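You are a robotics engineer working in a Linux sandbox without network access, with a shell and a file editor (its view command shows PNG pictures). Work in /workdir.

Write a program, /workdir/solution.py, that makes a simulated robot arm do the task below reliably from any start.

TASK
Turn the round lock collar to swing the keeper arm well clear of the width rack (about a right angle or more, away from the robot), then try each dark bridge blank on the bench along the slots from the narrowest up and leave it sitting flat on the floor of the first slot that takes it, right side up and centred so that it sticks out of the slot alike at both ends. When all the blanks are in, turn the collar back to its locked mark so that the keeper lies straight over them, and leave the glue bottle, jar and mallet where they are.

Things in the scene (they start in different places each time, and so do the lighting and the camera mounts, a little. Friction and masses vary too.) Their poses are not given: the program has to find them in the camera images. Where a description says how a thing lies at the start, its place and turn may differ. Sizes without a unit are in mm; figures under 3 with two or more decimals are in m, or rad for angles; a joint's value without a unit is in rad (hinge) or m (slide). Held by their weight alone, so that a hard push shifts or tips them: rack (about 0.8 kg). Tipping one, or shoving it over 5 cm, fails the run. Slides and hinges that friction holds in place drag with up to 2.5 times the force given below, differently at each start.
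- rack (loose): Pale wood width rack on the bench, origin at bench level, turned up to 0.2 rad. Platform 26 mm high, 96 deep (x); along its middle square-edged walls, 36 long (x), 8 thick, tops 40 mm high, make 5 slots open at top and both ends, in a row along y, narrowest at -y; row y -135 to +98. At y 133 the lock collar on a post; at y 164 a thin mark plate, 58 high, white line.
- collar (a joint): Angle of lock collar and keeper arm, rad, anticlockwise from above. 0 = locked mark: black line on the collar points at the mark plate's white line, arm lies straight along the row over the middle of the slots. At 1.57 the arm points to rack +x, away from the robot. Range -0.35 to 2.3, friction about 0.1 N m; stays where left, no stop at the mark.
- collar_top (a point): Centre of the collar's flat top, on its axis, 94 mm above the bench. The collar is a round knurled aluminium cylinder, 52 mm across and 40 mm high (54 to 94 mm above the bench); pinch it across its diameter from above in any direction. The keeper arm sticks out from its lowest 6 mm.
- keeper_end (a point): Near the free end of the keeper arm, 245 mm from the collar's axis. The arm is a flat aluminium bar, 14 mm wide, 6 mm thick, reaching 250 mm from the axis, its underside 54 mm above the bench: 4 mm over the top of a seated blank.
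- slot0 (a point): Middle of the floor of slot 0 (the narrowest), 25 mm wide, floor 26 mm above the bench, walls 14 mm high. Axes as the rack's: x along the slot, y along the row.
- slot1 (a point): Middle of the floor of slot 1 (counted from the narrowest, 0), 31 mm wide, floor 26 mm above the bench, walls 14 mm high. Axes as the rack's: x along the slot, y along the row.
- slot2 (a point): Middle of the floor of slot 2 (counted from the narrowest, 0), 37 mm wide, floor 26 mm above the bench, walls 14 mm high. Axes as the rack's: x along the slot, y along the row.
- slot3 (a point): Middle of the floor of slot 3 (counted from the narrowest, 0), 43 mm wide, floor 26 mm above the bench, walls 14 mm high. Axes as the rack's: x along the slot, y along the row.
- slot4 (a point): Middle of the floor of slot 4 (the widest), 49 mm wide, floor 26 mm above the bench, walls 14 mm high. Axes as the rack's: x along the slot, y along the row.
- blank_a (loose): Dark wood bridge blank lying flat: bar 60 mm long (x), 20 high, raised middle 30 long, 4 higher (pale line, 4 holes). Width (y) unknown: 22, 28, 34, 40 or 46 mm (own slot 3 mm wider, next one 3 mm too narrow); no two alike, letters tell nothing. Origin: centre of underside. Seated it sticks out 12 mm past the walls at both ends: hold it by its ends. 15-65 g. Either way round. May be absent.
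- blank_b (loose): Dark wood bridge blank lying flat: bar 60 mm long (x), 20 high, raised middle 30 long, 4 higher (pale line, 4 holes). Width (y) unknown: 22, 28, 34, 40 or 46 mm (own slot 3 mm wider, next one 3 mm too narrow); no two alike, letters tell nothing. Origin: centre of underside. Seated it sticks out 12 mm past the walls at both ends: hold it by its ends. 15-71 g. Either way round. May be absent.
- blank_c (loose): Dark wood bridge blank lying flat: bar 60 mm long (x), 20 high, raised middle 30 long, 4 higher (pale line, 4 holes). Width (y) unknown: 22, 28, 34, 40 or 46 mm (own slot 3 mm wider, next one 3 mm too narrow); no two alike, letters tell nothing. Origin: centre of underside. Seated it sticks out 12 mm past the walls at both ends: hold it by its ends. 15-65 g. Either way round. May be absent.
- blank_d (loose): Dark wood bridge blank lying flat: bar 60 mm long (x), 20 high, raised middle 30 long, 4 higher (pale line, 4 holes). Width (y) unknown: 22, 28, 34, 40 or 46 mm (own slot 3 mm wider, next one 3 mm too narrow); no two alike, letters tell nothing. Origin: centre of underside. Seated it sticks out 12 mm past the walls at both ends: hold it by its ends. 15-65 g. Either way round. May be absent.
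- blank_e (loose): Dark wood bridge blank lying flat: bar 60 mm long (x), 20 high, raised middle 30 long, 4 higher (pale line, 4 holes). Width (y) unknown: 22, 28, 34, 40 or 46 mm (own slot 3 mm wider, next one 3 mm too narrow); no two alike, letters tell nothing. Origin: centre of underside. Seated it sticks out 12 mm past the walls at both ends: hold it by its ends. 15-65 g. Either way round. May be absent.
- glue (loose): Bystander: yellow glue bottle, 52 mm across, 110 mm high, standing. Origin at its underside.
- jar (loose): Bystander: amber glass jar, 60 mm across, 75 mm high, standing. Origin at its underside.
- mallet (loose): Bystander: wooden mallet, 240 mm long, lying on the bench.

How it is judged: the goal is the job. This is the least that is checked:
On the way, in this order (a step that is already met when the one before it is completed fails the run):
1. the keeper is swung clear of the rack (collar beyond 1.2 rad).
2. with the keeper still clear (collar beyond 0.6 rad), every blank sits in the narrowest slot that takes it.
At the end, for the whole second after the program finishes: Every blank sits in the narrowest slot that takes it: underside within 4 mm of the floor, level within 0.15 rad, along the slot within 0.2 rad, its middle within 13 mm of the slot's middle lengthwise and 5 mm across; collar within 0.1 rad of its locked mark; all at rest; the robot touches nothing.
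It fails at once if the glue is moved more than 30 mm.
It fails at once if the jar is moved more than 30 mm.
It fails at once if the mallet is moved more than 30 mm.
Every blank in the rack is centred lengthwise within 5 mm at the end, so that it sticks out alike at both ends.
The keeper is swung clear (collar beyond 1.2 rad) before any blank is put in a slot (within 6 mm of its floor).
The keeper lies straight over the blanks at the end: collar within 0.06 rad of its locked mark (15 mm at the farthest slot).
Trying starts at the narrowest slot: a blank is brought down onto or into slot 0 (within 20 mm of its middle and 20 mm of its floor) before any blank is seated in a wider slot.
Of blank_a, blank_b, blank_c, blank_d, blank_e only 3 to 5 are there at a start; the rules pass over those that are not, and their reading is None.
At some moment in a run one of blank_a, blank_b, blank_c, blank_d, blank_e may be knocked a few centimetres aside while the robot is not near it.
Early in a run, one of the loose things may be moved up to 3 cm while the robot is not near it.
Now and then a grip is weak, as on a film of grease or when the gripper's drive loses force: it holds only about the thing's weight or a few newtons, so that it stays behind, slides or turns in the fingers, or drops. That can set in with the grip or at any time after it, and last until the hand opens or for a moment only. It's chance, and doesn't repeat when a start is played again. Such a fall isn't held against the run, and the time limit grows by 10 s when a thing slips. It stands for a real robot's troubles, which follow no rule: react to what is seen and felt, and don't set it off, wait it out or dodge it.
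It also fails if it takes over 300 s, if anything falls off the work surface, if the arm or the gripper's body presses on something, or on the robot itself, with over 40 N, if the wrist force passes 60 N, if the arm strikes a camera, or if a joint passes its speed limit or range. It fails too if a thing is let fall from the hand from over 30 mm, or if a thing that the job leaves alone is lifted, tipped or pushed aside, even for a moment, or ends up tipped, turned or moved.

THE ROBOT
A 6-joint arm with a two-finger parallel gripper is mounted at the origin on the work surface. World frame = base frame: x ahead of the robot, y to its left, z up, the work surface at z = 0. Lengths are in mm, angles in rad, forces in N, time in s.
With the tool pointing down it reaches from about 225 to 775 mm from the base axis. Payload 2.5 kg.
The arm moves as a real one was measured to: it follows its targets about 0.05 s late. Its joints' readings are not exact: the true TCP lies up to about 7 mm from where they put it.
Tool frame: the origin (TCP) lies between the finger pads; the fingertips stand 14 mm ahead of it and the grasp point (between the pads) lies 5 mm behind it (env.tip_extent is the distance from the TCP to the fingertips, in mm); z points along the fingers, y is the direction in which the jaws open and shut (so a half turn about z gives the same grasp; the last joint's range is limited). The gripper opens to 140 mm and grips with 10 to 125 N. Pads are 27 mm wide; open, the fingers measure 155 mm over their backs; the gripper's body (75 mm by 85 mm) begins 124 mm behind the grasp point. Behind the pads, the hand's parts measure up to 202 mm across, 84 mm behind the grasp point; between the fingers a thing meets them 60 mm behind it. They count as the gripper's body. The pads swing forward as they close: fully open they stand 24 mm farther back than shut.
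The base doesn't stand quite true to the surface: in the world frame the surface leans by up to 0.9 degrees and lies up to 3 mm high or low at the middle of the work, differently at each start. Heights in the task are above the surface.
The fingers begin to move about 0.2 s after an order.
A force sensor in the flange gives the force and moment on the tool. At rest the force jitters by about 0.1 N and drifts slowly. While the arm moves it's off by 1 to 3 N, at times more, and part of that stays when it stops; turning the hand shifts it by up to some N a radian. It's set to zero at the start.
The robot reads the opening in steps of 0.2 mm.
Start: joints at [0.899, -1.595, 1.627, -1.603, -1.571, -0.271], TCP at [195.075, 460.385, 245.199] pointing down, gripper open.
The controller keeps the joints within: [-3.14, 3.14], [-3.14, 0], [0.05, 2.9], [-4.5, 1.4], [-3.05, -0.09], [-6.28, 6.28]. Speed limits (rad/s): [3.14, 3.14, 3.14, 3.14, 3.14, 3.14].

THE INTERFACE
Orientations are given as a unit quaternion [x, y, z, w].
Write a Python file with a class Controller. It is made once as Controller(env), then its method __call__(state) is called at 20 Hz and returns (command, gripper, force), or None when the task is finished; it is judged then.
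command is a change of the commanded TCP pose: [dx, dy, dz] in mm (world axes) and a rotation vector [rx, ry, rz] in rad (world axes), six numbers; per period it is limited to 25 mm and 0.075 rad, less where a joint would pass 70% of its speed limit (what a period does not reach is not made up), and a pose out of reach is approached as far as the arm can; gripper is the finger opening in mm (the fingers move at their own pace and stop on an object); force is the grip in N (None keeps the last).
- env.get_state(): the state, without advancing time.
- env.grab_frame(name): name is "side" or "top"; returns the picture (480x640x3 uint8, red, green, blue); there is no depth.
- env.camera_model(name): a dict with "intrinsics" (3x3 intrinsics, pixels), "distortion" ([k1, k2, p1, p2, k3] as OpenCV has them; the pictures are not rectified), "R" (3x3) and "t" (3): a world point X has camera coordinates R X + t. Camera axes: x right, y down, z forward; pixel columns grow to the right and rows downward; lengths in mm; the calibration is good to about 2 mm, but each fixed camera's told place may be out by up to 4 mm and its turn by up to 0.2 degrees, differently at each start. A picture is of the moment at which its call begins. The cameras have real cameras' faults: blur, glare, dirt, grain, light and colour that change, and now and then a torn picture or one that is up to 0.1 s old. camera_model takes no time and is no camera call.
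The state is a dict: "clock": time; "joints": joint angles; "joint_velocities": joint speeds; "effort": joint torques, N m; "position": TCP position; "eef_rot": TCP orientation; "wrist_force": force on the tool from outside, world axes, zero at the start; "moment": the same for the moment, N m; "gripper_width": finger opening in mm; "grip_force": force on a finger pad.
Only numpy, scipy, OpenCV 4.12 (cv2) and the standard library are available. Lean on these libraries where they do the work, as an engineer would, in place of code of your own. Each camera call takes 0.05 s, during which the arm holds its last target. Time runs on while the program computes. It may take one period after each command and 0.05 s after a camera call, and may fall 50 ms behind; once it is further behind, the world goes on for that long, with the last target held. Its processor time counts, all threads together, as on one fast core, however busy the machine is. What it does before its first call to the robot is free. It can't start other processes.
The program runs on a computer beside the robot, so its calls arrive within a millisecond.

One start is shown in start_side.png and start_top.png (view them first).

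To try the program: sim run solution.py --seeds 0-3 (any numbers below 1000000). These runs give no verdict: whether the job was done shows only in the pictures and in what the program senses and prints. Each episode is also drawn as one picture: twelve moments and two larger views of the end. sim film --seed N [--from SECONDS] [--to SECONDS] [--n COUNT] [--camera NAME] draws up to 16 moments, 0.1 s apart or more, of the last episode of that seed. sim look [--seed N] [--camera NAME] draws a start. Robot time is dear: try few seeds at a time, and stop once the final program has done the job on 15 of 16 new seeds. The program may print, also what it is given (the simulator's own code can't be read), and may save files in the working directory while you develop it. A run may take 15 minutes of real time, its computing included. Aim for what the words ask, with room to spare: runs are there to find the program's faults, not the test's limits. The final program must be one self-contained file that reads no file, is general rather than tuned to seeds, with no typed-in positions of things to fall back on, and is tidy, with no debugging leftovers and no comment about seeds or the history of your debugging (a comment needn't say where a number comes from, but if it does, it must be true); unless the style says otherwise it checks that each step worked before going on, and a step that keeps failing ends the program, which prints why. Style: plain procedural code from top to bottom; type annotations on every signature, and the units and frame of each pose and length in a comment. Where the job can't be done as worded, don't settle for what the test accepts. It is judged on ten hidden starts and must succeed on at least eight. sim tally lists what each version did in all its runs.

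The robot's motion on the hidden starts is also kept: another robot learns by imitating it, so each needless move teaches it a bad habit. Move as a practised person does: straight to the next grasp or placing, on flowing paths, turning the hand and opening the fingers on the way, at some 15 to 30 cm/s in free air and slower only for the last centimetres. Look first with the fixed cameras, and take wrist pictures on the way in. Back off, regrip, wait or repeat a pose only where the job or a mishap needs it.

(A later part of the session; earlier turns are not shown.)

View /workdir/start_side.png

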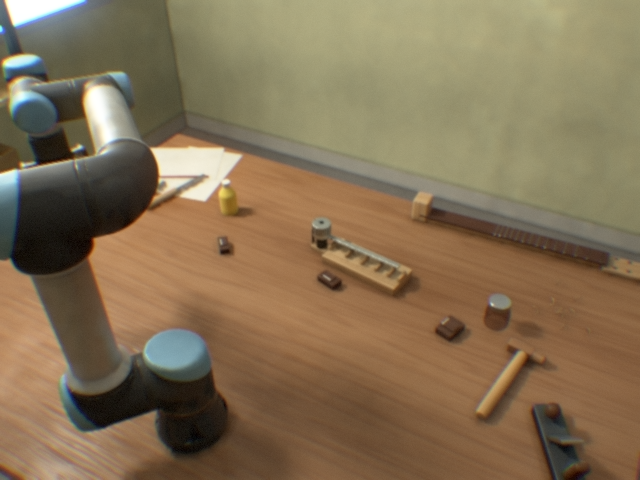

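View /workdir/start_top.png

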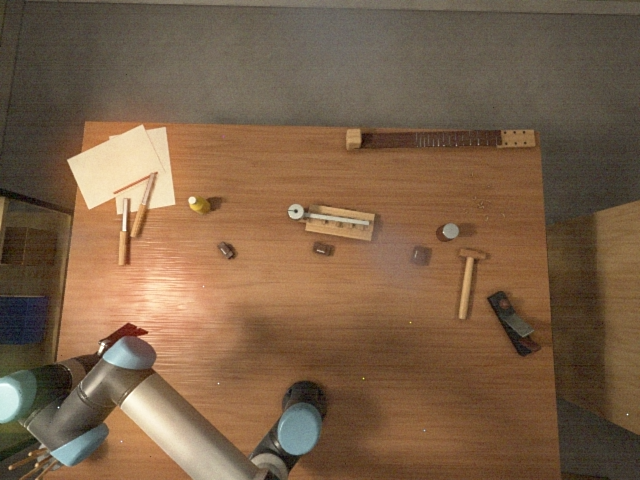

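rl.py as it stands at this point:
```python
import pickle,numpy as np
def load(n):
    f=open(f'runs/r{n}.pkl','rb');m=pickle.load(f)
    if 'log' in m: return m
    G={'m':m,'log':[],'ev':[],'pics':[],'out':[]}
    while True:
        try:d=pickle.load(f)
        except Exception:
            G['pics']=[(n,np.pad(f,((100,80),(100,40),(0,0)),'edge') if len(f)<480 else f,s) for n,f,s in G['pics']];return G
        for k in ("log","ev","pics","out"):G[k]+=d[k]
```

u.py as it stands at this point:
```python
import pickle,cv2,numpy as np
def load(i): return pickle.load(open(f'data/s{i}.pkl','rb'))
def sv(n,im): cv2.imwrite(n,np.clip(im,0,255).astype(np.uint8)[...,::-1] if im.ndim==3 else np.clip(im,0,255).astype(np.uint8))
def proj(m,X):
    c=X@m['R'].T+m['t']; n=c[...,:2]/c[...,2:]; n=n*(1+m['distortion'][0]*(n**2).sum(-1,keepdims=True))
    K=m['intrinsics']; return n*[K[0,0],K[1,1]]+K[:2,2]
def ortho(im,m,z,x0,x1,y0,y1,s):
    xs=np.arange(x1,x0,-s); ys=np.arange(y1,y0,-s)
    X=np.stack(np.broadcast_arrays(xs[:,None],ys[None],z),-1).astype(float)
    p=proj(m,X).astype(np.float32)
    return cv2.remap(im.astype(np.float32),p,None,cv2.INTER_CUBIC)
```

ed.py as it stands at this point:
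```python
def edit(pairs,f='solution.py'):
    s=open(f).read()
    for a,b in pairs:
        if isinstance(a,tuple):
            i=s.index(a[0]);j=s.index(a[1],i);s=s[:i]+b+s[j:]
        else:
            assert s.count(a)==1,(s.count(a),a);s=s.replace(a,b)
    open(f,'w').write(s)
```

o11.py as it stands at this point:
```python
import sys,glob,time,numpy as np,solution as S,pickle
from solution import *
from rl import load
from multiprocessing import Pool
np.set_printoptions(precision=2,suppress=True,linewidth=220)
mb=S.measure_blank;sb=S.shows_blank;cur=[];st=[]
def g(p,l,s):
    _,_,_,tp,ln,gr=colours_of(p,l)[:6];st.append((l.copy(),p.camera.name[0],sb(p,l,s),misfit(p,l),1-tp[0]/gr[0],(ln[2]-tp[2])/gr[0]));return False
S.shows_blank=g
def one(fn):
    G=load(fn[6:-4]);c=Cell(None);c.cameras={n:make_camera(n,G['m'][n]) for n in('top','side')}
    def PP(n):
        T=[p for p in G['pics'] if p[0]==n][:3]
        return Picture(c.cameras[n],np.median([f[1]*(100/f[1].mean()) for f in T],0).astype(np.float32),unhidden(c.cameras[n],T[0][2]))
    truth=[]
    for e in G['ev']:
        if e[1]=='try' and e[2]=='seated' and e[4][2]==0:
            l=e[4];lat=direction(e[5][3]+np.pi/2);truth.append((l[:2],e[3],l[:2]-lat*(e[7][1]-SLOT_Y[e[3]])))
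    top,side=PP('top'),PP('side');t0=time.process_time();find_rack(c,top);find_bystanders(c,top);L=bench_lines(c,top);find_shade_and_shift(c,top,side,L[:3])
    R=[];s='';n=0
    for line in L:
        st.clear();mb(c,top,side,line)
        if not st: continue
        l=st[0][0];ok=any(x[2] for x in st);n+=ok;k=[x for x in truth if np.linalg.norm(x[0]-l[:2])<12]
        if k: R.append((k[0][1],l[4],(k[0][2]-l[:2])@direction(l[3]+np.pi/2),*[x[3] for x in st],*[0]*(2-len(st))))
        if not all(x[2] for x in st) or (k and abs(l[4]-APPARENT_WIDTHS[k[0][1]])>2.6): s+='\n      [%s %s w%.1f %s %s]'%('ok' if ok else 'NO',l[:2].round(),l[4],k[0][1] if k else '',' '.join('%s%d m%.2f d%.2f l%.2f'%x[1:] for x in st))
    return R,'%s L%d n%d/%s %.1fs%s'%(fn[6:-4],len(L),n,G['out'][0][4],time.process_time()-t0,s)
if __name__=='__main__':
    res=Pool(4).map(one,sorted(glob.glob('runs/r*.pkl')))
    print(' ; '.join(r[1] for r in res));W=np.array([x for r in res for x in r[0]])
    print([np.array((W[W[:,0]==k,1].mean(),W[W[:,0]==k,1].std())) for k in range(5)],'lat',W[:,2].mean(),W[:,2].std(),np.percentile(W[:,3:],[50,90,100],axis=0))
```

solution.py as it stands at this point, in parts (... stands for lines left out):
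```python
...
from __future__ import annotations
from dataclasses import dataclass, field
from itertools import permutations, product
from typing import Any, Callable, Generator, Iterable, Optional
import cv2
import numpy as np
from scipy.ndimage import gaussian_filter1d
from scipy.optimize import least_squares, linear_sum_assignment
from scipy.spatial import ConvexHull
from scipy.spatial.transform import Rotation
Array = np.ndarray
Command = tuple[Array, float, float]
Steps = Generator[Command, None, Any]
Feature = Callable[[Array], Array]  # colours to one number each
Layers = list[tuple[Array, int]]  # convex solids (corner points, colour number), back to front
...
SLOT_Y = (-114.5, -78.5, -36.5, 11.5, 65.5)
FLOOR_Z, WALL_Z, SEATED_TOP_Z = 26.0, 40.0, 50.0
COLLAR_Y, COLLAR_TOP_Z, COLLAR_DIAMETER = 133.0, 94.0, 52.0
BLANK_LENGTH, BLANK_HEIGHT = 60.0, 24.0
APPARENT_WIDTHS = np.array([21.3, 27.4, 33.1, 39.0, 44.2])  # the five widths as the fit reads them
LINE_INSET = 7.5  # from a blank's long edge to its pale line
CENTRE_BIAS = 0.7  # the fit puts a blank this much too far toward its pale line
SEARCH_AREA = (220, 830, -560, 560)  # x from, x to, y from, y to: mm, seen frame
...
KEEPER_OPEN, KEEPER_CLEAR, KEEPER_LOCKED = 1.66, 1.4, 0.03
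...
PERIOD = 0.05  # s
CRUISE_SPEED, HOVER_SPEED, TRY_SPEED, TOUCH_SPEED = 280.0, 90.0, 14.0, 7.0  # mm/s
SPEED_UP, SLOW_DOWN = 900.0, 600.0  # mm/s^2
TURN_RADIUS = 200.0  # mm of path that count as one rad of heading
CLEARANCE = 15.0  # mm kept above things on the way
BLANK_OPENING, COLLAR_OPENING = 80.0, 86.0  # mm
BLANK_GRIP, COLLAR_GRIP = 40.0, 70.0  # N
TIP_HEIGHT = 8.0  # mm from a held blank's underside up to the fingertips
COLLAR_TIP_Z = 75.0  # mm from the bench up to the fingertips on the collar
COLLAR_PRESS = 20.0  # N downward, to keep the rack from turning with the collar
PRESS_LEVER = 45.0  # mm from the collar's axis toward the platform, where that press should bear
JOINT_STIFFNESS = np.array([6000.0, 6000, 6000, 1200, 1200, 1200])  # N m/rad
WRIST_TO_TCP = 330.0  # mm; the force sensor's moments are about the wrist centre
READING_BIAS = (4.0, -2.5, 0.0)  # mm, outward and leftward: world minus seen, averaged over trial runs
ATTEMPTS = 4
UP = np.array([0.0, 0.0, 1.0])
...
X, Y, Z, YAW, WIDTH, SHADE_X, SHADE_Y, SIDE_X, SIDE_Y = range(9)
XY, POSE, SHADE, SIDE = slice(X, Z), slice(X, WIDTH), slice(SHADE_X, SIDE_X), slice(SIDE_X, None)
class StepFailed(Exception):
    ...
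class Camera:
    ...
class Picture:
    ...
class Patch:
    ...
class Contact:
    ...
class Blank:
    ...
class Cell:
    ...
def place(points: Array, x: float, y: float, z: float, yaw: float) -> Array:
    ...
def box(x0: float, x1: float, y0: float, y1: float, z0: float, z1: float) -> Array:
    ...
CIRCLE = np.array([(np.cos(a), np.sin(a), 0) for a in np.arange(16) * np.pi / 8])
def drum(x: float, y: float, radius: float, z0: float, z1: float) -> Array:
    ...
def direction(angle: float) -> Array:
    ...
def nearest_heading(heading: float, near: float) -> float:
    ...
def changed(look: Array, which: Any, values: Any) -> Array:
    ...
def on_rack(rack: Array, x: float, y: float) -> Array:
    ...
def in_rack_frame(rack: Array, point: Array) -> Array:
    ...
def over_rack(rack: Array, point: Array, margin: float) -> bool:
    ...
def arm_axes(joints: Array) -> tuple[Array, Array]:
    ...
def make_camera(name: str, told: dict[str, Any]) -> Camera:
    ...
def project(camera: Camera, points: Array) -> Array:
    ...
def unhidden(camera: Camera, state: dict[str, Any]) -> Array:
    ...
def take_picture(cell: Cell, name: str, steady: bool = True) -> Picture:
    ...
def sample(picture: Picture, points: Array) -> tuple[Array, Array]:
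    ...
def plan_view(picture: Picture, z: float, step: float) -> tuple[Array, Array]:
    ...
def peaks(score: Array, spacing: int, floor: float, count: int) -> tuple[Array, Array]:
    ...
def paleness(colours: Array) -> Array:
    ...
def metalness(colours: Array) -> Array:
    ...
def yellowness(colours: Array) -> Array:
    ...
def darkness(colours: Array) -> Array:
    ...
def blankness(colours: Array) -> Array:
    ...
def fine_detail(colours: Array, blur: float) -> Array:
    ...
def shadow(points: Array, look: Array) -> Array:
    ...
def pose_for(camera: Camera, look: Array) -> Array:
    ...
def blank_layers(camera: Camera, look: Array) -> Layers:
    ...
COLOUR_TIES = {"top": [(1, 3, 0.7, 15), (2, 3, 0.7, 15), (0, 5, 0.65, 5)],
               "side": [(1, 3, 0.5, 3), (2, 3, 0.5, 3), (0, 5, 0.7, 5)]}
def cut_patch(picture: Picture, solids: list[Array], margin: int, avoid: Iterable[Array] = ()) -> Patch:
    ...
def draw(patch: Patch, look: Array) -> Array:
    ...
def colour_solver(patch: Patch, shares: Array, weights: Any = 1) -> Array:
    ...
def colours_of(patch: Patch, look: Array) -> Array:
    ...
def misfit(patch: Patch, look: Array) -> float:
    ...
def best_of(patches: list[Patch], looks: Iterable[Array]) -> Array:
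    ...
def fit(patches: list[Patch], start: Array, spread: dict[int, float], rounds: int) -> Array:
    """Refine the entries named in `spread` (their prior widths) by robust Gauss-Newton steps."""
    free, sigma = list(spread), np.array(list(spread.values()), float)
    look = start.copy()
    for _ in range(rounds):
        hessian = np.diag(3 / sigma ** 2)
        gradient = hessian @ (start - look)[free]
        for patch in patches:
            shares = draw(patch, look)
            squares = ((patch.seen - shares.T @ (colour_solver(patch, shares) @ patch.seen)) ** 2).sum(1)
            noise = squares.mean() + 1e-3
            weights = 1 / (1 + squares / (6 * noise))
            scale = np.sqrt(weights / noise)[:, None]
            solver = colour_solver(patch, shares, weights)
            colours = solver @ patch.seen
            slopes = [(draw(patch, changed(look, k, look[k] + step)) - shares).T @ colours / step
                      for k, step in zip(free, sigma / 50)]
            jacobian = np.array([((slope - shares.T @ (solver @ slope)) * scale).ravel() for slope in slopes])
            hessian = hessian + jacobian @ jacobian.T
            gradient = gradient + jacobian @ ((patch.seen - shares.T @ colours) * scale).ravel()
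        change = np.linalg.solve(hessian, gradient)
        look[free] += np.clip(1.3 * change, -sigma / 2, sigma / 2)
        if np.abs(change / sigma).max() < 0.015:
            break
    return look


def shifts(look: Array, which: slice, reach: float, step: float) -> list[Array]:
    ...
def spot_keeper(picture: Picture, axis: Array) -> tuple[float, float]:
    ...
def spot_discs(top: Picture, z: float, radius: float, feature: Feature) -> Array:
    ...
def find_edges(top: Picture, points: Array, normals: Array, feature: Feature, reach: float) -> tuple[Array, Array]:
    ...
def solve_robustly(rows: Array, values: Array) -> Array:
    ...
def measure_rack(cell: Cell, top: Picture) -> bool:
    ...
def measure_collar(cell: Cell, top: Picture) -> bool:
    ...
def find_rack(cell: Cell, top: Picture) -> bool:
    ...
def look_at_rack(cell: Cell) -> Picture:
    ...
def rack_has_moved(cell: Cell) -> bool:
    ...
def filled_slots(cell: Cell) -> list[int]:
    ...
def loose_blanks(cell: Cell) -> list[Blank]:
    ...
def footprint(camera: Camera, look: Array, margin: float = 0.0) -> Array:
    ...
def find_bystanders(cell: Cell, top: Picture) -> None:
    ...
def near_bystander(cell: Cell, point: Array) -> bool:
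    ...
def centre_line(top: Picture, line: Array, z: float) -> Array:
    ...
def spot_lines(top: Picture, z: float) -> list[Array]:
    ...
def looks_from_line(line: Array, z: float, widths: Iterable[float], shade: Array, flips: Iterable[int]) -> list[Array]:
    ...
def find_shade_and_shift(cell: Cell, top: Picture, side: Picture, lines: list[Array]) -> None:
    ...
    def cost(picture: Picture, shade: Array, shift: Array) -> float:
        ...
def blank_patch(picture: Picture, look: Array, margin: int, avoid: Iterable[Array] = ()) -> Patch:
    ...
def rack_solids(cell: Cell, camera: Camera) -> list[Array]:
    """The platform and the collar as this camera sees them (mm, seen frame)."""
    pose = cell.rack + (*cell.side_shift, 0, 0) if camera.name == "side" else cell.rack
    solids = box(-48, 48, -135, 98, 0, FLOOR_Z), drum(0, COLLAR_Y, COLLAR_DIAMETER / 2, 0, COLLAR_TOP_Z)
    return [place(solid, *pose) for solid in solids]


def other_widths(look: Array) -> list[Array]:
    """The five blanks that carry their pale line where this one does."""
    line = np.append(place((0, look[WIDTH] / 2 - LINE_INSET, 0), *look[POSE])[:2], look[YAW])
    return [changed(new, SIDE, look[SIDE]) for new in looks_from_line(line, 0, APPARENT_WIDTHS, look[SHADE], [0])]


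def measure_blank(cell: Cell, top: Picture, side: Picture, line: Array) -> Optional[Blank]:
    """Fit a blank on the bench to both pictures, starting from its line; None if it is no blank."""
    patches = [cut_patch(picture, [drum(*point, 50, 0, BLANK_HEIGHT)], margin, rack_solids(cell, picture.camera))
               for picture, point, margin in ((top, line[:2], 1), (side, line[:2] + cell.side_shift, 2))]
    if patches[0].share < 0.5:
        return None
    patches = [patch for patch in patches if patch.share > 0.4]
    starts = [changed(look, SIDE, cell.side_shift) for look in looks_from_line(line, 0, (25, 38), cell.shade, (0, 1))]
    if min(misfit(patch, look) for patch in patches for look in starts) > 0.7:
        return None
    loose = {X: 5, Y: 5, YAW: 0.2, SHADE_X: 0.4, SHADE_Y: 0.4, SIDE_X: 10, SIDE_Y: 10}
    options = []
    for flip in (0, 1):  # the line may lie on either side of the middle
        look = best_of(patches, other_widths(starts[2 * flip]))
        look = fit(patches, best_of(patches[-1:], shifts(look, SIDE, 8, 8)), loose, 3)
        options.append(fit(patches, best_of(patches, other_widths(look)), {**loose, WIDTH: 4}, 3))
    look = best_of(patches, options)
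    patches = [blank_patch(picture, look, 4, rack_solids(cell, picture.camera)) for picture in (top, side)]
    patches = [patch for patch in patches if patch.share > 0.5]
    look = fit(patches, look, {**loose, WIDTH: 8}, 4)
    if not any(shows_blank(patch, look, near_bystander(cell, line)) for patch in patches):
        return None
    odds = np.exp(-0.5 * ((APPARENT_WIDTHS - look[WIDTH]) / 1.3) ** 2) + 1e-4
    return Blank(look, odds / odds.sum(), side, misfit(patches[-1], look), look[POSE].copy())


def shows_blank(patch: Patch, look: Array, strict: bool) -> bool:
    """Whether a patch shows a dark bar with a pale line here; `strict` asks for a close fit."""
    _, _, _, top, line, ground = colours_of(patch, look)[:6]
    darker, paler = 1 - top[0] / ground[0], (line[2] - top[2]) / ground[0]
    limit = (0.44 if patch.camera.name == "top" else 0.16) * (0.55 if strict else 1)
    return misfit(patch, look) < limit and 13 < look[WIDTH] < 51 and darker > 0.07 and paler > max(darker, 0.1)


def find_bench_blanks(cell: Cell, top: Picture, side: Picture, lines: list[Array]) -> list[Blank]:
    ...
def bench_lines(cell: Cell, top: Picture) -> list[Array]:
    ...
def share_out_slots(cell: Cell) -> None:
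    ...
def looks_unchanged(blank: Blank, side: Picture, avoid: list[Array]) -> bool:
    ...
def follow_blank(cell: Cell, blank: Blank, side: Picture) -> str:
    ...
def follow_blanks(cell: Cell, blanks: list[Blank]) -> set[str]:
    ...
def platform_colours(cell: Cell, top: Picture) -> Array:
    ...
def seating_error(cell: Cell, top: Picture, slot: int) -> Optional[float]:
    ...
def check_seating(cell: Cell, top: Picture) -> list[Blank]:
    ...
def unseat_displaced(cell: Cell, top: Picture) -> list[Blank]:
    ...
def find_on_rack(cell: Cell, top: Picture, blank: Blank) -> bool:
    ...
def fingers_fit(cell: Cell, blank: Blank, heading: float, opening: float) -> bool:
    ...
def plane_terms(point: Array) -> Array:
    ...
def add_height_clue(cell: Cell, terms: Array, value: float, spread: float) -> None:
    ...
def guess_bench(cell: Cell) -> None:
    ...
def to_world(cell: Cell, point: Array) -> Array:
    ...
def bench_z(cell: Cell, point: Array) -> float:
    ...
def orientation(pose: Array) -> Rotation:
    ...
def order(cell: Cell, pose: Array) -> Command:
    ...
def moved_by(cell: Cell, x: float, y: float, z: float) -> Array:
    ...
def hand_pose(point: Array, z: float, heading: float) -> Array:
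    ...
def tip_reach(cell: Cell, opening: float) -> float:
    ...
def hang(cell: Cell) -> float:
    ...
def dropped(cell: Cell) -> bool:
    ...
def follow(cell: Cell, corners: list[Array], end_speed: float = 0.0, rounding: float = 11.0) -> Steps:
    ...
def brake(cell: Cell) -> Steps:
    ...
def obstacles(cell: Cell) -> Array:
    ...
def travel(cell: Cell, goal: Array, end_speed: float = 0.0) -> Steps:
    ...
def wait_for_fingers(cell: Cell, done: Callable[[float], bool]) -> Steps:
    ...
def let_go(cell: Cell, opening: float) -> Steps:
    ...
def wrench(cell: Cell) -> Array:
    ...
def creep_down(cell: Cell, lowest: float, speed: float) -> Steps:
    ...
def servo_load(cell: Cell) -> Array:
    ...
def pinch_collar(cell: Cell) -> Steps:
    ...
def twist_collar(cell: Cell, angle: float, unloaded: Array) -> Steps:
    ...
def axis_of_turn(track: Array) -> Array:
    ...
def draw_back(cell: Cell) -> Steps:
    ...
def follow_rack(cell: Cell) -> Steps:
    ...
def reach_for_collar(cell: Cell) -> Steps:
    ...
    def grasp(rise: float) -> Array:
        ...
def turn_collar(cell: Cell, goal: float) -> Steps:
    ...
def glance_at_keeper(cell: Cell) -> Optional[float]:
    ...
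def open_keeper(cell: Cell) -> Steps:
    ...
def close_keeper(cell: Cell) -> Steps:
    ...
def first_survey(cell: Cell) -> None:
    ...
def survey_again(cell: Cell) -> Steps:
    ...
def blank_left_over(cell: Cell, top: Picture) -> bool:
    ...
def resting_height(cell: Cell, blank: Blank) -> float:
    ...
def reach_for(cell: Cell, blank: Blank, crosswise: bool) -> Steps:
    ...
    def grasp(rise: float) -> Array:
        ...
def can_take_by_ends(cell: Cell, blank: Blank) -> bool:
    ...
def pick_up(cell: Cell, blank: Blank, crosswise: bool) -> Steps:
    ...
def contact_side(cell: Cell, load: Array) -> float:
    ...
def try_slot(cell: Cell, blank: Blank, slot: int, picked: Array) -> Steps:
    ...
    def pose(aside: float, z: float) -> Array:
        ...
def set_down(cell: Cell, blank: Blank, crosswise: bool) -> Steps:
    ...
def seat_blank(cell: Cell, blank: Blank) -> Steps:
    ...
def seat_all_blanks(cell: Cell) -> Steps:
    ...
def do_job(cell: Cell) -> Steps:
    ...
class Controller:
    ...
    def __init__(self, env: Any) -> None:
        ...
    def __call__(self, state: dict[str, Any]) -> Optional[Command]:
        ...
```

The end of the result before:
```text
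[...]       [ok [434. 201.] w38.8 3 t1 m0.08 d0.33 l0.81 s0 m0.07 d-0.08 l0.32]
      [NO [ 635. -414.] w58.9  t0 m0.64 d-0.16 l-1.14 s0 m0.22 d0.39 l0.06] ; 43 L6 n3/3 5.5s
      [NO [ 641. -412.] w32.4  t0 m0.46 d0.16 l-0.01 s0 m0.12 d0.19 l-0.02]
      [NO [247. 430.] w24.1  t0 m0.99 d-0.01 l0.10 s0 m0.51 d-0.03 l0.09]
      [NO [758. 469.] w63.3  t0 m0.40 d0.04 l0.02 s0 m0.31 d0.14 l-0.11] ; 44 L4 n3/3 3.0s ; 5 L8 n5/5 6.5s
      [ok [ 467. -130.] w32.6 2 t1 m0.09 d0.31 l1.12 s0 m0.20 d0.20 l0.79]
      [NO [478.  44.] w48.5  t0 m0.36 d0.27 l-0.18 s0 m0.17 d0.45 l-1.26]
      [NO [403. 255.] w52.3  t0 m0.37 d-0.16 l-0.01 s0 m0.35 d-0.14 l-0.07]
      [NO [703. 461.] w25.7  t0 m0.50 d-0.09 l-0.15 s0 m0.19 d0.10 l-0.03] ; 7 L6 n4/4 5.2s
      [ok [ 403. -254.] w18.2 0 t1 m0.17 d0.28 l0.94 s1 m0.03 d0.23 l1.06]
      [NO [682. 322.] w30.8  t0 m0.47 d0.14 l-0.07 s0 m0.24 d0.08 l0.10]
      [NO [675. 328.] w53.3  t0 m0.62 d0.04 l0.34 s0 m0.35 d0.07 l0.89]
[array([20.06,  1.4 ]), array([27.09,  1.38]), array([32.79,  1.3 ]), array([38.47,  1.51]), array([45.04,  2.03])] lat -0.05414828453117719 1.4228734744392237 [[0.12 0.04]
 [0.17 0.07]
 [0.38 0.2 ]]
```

```bash
cd /workdir && export OMP_NUM_THREADS=1 OPENBLAS_NUM_THREADS=1; cat > o14.py <<'E'
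import sys,numpy as np,solution as S
from solution import *
from rl import load
from u import sv
np.set_printoptions(precision=2,suppress=True,linewidth=220)
o=[];ft=S.fit
def f(P,l,*a):
    r=ft(P,l,*a);print('   ',l,'->',r,[round(misfit(p,r),2) for p in P]);return r
for n,p in (('19',(544,383)),('16',(499,-384)),('20',(525,208)),('12',(439,66))):
    G=load(n);c=Cell(None);c.cameras={k:make_camera(k,G['m'][k]) for k in('top','side')}
    def PP(k):
        T=[p for p in G['pics'] if p[0]==k][:3]
        return Picture(c.cameras[k],np.median([f[1]*(100/f[1].mean()) for f in T],0).astype(np.float32),unhidden(c.cameras[k],T[0][2]))
    top,side=PP('top'),PP('side');find_rack(c,top);find_bystanders(c,top);L=bench_lines(c,top);find_shade_and_shift(c,top,side,L[:3])
    print(n,np.array(L).round(1).tolist(),c.shade,c.side_shift,G['out'][0],[e[3][:5].round(1).tolist() for e in G['ev'] if e[1]=='fblank'][:5])
    line=min(L,key=lambda l:np.linalg.norm(l[:2]-p));S.fit=f;measure_blank(c,top,side,line);S.fit=ft
    o.append(np.vstack([cv2.resize(cv2.getRectSubPix(q.image*1.25,(51,51),tuple(project(q.camera,np.array([*p,10.])).round())),None,fx=7,fy=7,interpolation=cv2.INTER_CUBIC) for q in(top,side)]))
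sv('pics/z.png',np.hstack(o))
E
python3 o14.py
```

View /workdir/pics/z.png

```text
19 [[446.9, -274.6, 0.3], [419.6, -159.3, 1.0], [442.0, 17.4, 0.1], [526.2, 392.5, 1.3], [538.8, 360.8, 2.7]] [-0.  -1.1] [-4. -4.] 0.0 4 blanks on the bench [[445.7, -272.4, 0.0, 3.5, 20.5], [427.9, -167.2, 0.0, 0.9, 38.5], [444.1, 8.2, 0.0, 0.2, 34.0], [538.7, 389.1, 0.0, 1.3, 43.3], [445.7, -272.4, 0.0, 3.5, 20.5]]
    [540.26 388.72   0.     1.31  44.2   -0.    -1.1    4.     4.  ] -> [538.87 388.02   0.     1.25  44.2   -0.01  -0.8    4.85   3.  ] [0.14, 0.03]
    [538.87 388.02   0.     1.25  44.2   -0.01  -0.8    4.85   3.  ] -> [538.47 388.13   0.     1.25  43.38   0.02  -0.8    5.05   3.03] [0.14, 0.03]
    [523.12 393.31   0.     4.45  21.3   -0.    -1.1    4.   -12.  ] -> [523.75 392.86   0.     4.57  21.3    0.1   -0.81  11.26  -3.18] [0.39, 0.29]
    [523.75 392.86   0.     4.57  21.3    0.1   -0.81  11.26  -3.18] -> [523.51 392.47   0.     4.58  27.3    0.08  -0.79  14.02  -1.29] [0.4, 0.21]
    [538.47 388.13   0.     1.25  43.38   0.02  -0.8    5.05   3.03] -> [538.47 388.01   0.     1.25  43.41   0.03  -0.81   5.27   3.05] [0.16, 0.02]
16 [[498.9, -383.9, 2.4], [557.3, -30.4, 1.0], [518.3, 280.8, 0.8], [501.5, 98.4, 2.8], [499.8, -163.6, 2.8], [550.7, -453.2, 2.8], [668.9, -366.1, 2.3]] [-0.78 -0.78] [4. 4.] 0.0 5 blanks on the bench [[499.0, -383.7, 0.0, 2.3, 16.6], [562.8, -33.1, 0.0, 1.1, 26.8], [507.7, 289.9, 0.0, 4.0, 43.6], [498.8, 89.7, 0.0, 5.9, 33.3], [495.3, -175.2, 0.0, 6.0, 39.1]]
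    [ 501.12 -381.66    0.      2.36   21.3    -0.78   -0.78    4.     -4.  ] -> [ 500.7  -382.19    0.      2.36   21.3    -0.8    -0.97    5.2    -1.14] [0.24, 0.07]
    [ 500.7  -382.19    0.      2.36   21.3    -0.8    -0.97    5.2    -1.14] -> [ 499.78 -383.23    0.      2.35   18.27   -0.84   -1.02    5.69   -0.37] [0.21, 0.06]
    [ 488.57 -394.22    0.      5.5    44.2    -0.78   -0.78    4.      4.  ] -> [ 488.38 -394.46    0.      5.49   44.2    -0.45   -0.58    4.39    4.33] [0.16, 0.11]
    [ 490.23 -392.64    0.      5.49   39.     -0.45   -0.58    4.39    4.33] -> [ 490.41 -392.34    0.      5.49   38.08   -0.38   -0.41    3.81    3.03] [0.15, 0.1]
    [ 499.78 -383.23    0.      2.35   18.27   -0.84   -1.02    5.69   -0.37] -> [ 499.01 -383.87    0.      2.35   16.46   -0.85   -1.04    5.96   -0.12] [0.22, 0.07]
20 [[463.4, -338.0, 1.2], [454.1, 32.0, 0.0], [373.2, 271.6, 1.5], [440.5, 188.1, 0.2], [390.0, -187.0, 1.6], [393.8, -558.4, 0.7], [640.0, 550.6, 1.6], [616.0, 372.4, 1.5], [610.0, 472.5, 1.6]] [-0.  -1.1] [-4. -4.] 0.0 4 blanks on the bench [[451.5, -334.0, 0.0, 4.4, 39.9], [457.0, 25.1, 0.0, -0.1, 27.9], [369.2, 262.4, 0.0, 1.4, 42.6], [398.6, -185.6, 0.0, 1.5, 31.5], [457.0, 25.1, 0.0, -0.1, 27.9]]
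    [441.02 184.95   0.     0.17  21.3   -0.    -1.1   -4.    -4.  ] -> [441.14 185.14   0.     0.17  21.3   -0.07  -0.94  -2.07  -1.76] [0.18, 0.05]
    [441.14 185.14   0.     0.17  21.3   -0.07  -0.94  -2.07  -1.76] -> [440.96 185.23   0.     0.16  21.06  -0.08  -0.93  -1.8   -1.69] [0.18, 0.05]
    [439.92 191.15   0.     3.32  21.3   -0.    -1.1   -4.    -4.  ] -> [440.9  190.87   0.     3.33  21.3   -0.1   -1.14  -0.58  -3.59] [0.24, 0.1]
    [440.9  190.87   0.     3.33  21.3   -0.1   -1.14  -0.58  -3.59] -> [441.23 188.66   0.     3.28  16.    -0.08  -1.16  -1.58  -3.7 ] [0.2, 0.07]
    [440.96 185.23   0.     0.16  21.06  -0.08  -0.93  -1.8   -1.69] -> [440.91 185.21   0.     0.16  21.05  -0.08  -0.93  -1.68  -1.63] [0.1, 0.04]
12 [[567.8, -223.0, 1.7], [447.3, 292.0, 1.4], [437.5, 66.8, 1.6], [480.1, 148.0, 2.8], [587.8, -452.4, 1.8], [530.5, -3.0, 1.6]] [-0.78 -0.78] [-12.  -4.] 0.0 4 blanks on the bench [[580.4, -225.1, 0.0, 1.7, 36.5], [460.5, 286.8, 0.0, 1.3, 42.6], [439.4, 65.9, 0.0, 1.6, 20.7], [477.5, 143.2, 0.0, 5.8, 26.8], [439.4, 65.9, 0.0, 1.6, 20.7]]
    [440.65  66.75   0.     1.57  21.3   -0.78  -0.78  -4.     4.  ] -> [439.53  65.97   0.     1.58  21.3   -1.15  -0.79  -5.42   3.48] [0.24, 0.25]
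    [439.53  65.97   0.     1.58  21.3   -1.15  -0.79  -5.42   3.48] -> [439.41  65.94   0.     1.58  20.54  -1.16  -0.8   -5.49   3.56] [0.23, 0.25]
    [434.35  66.75   0.     4.71  21.3   -0.78  -0.78  -4.     4.  ] -> [434.82  65.72   0.     4.75  21.3   -0.96  -0.79  -1.13   3.88] [0.29, 0.26]
    [434.82  65.72   0.     4.75  21.3   -0.96  -0.79  -1.13   3.88] -> [436.11  65.74   0.     4.75  18.51  -1.07  -0.82  -2.8    3.85] [0.28, 0.26]
    [439.41  65.94   0.     1.58  20.54  -1.16  -0.8   -5.49   3.56] -> [439.32  65.98   0.     1.58  20.32  -1.16  -0.8   -5.32   3.48] [0.1, 0.15]
```

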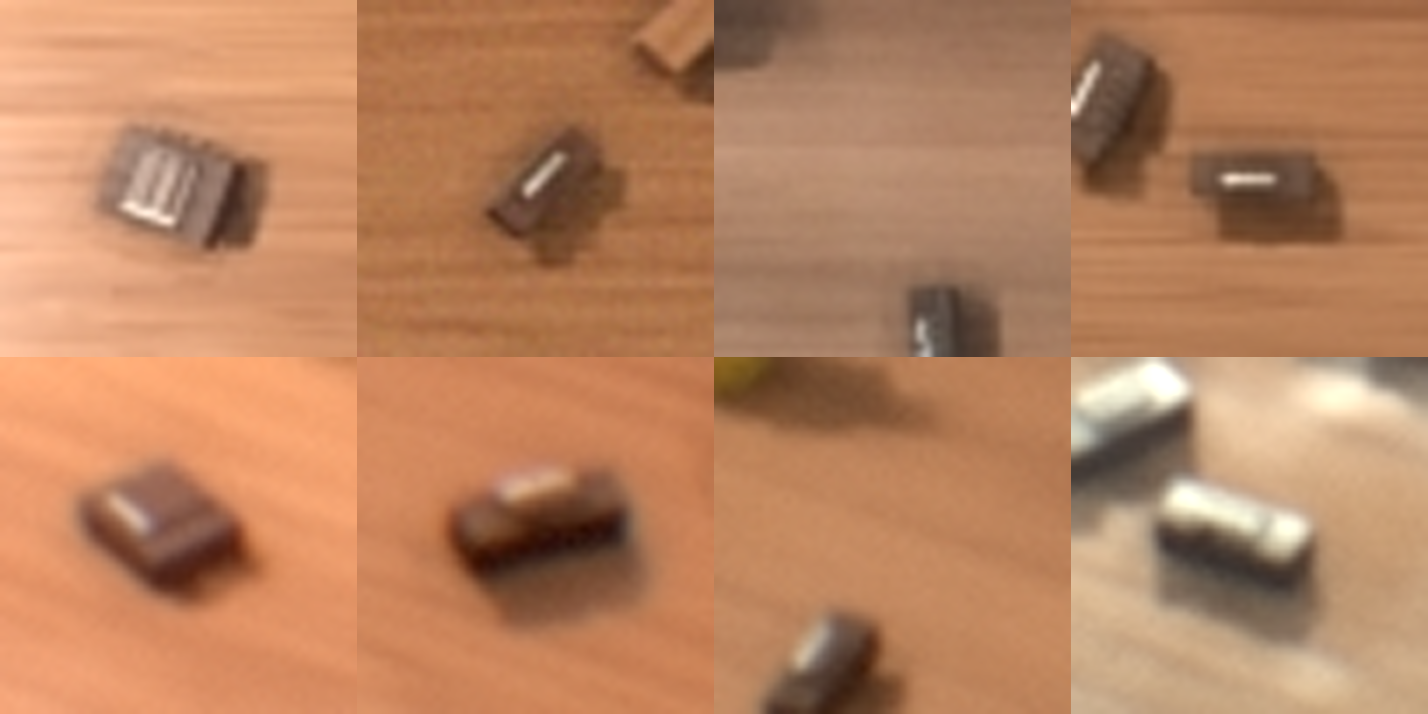

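```bash
cd /workdir && export OMP_NUM_THREADS=1 OPENBLAS_NUM_THREADS=1; cat > e7.py <<'E'
from ed import edit
edit([
(("def other_widths(","def measure_blank("),""),
(("    starts = [changed(look, SIDE, cell.side_shift)","    if not any(shows_blank"),'''    starts = [best_of(patches[-1:], shifts(changed(look, SIDE, cell.side_shift), SIDE, 7, 7))
              for look in looks_from_line(line, 0, (23, 38), cell.shade, (0, 1))]
    loose = {X: 5, Y: 5, YAW: 0.2, WIDTH: 8, SHADE_X: 0.4, SHADE_Y: 0.4, SIDE_X: 10, SIDE_Y: 10}
    starts = [look for look in starts if misfit(patches[0], look) < 0.4 or misfit(patches[-1], look) < 0.3]
    if not starts:
        return None
    look = best_of(patches, [fit(patches, look, loose, 3) for look in starts])
    patches = [blank_patch(picture, look, 4, rack_solids(cell, picture.camera)) for picture in (top, side)]
    patches = [patch for patch in patches if patch.share > 0.4]
    look = fit(patches, look, loose, 5)
'''),
("        if np.abs(change / sigma).max() < 0.015:","        look[WIDTH] = max(look[WIDTH], APPARENT_WIDTHS[0] - 2.5)\n        if np.abs(change / sigma).max() < 0.015:"),
(" and 13 < look[WIDTH] < 51 and"," and look[WIDTH] < 51 and"),
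])
E
python3 e7.py; sed -i 's/Pool(4).map(one,\(.*\))$/list(map(one,\1))/; s/        st.clear();mb/        if any(np.linalg.norm(line[:2]-q)<=35 for q in Q): continue\n        st.clear();mb/; s/R=\[\];s=/Q=[];R=[];s=/; s/n+=ok;/n+=ok;Q+=[l[:2]]*int(ok);/; s/if not all(x\[2\] for x in st) or/if (ok and not st[0][2]) or (not ok and any(x[4]>0.05 and x[5]>.1 and x[3]<(.55 if x[1]=="t" else .22) for x in st)) or/' o11.py; python3 o11.py
```

```text
10 L7 n3/3 3.2s ; 11 L5 n5/5 4.7s
      [ok [ 426. -181.] w29.8 2 t1 m0.12 d0.24 l0.64 s1 m0.05 d0.26 l0.83] ; 12 L6 n4/4 3.7s
      [ok [ 580. -226.] w36.4 3 t1 m0.18 d0.31 l0.58 s1 m0.05 d0.21 l0.84] ; 13 L4 n3/3 3.0s ; 14 L7 n3/3 4.0s ; 15 L4 n3/3 3.2s ; 16 L7 n5/5 4.2s ; 17 L9 n4/4 3.8s ; 18 L5 n5/5 4.1s
      [ok [ 565. -134.] w31.3 1 t1 m0.37 d0.28 l1.03 s0 m0.19 d0.30 l0.98] ; 19 L5 n4/4 3.5s ; 20 L9 n5/4 4.3s ; 21 L4 n3/3 3.5s
      [NO [647. 386.] w32.7  t0 m0.54 d0.15 l0.46 s0 m0.30 d0.20 l-0.22] ; 22 L7 n5/5 4.4s ; 23 L9 n5/5 4.6s
      [ok [500.  44.] w30.5 2 t1 m0.11 d0.31 l0.88 s1 m0.03 d0.31 l1.16] ; 24 L7 n5/5 4.4s ; 25 L3 n3/3 2.9s ; 26 L5 n4/4 3.5s ; 27 L5 n3/3 3.5s
      [ok [474. -27.] w29.9 2 t1 m0.16 d0.26 l1.00 s1 m0.04 d0.27 l1.13] ; 28 L5 n5/5 4.3s ; 29 L6 n3/3 4.5s ; 30 L6 n4/4 3.1s ; 31 L7 n5/5 3.6s ; 32 L5 n3/3 3.0s ; 33 L7 n4/4 3.9s
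      [ok [ 351. -367.] w42.5 3 t1 m0.12 d0.35 l0.81 s1 m0.08 d0.36 l0.70] ; 34 L8 n6/5 6.0s
      [ok [ 635. -207.] w34.3  t0 m0.57 d0.10 l0.05 s1 m0.13 d0.08 l0.10] ; 35 L3 n3/3 3.6s ; 36 L4 n3/3 3.1s ; 37 L6 n3/3 2.6s ; 38 L5 n3/3 3.4s ; 39 L6 n3/2 3.0s
      [ok [ 406. -254.] w38.9  t0 m0.48 d0.07 l0.09 s1 m0.04 d0.41 l0.83] ; 40 L4 n3/3 3.2s ; 41 L4 n4/4 3.2s
      [ok [324. 379.] w35.7 3 t1 m0.17 d0.21 l0.35 s1 m0.03 d0.29 l0.83] ; 42 L8 n5/5 4.7s
      [ok [ 311. -364.] w23.8 1 t1 m0.19 d0.33 l0.91 s0 m0.10 d0.24 l0.24] ; 43 L6 n3/3 3.5s ; 44 L4 n3/3 2.4s ; 5 L8 n5/5 3.6s ; 7 L6 n4/4 2.7s
[array([20.25,  1.27]), array([26.99,  1.53]), array([32.81,  1.37]), array([38.47,  1.52]), array([44.52,  1.07])] lat 0.019328397316903414 1.4619671981237292 [[0.12 0.04]
 [0.17 0.07]
 [0.37 0.2 ]]
```

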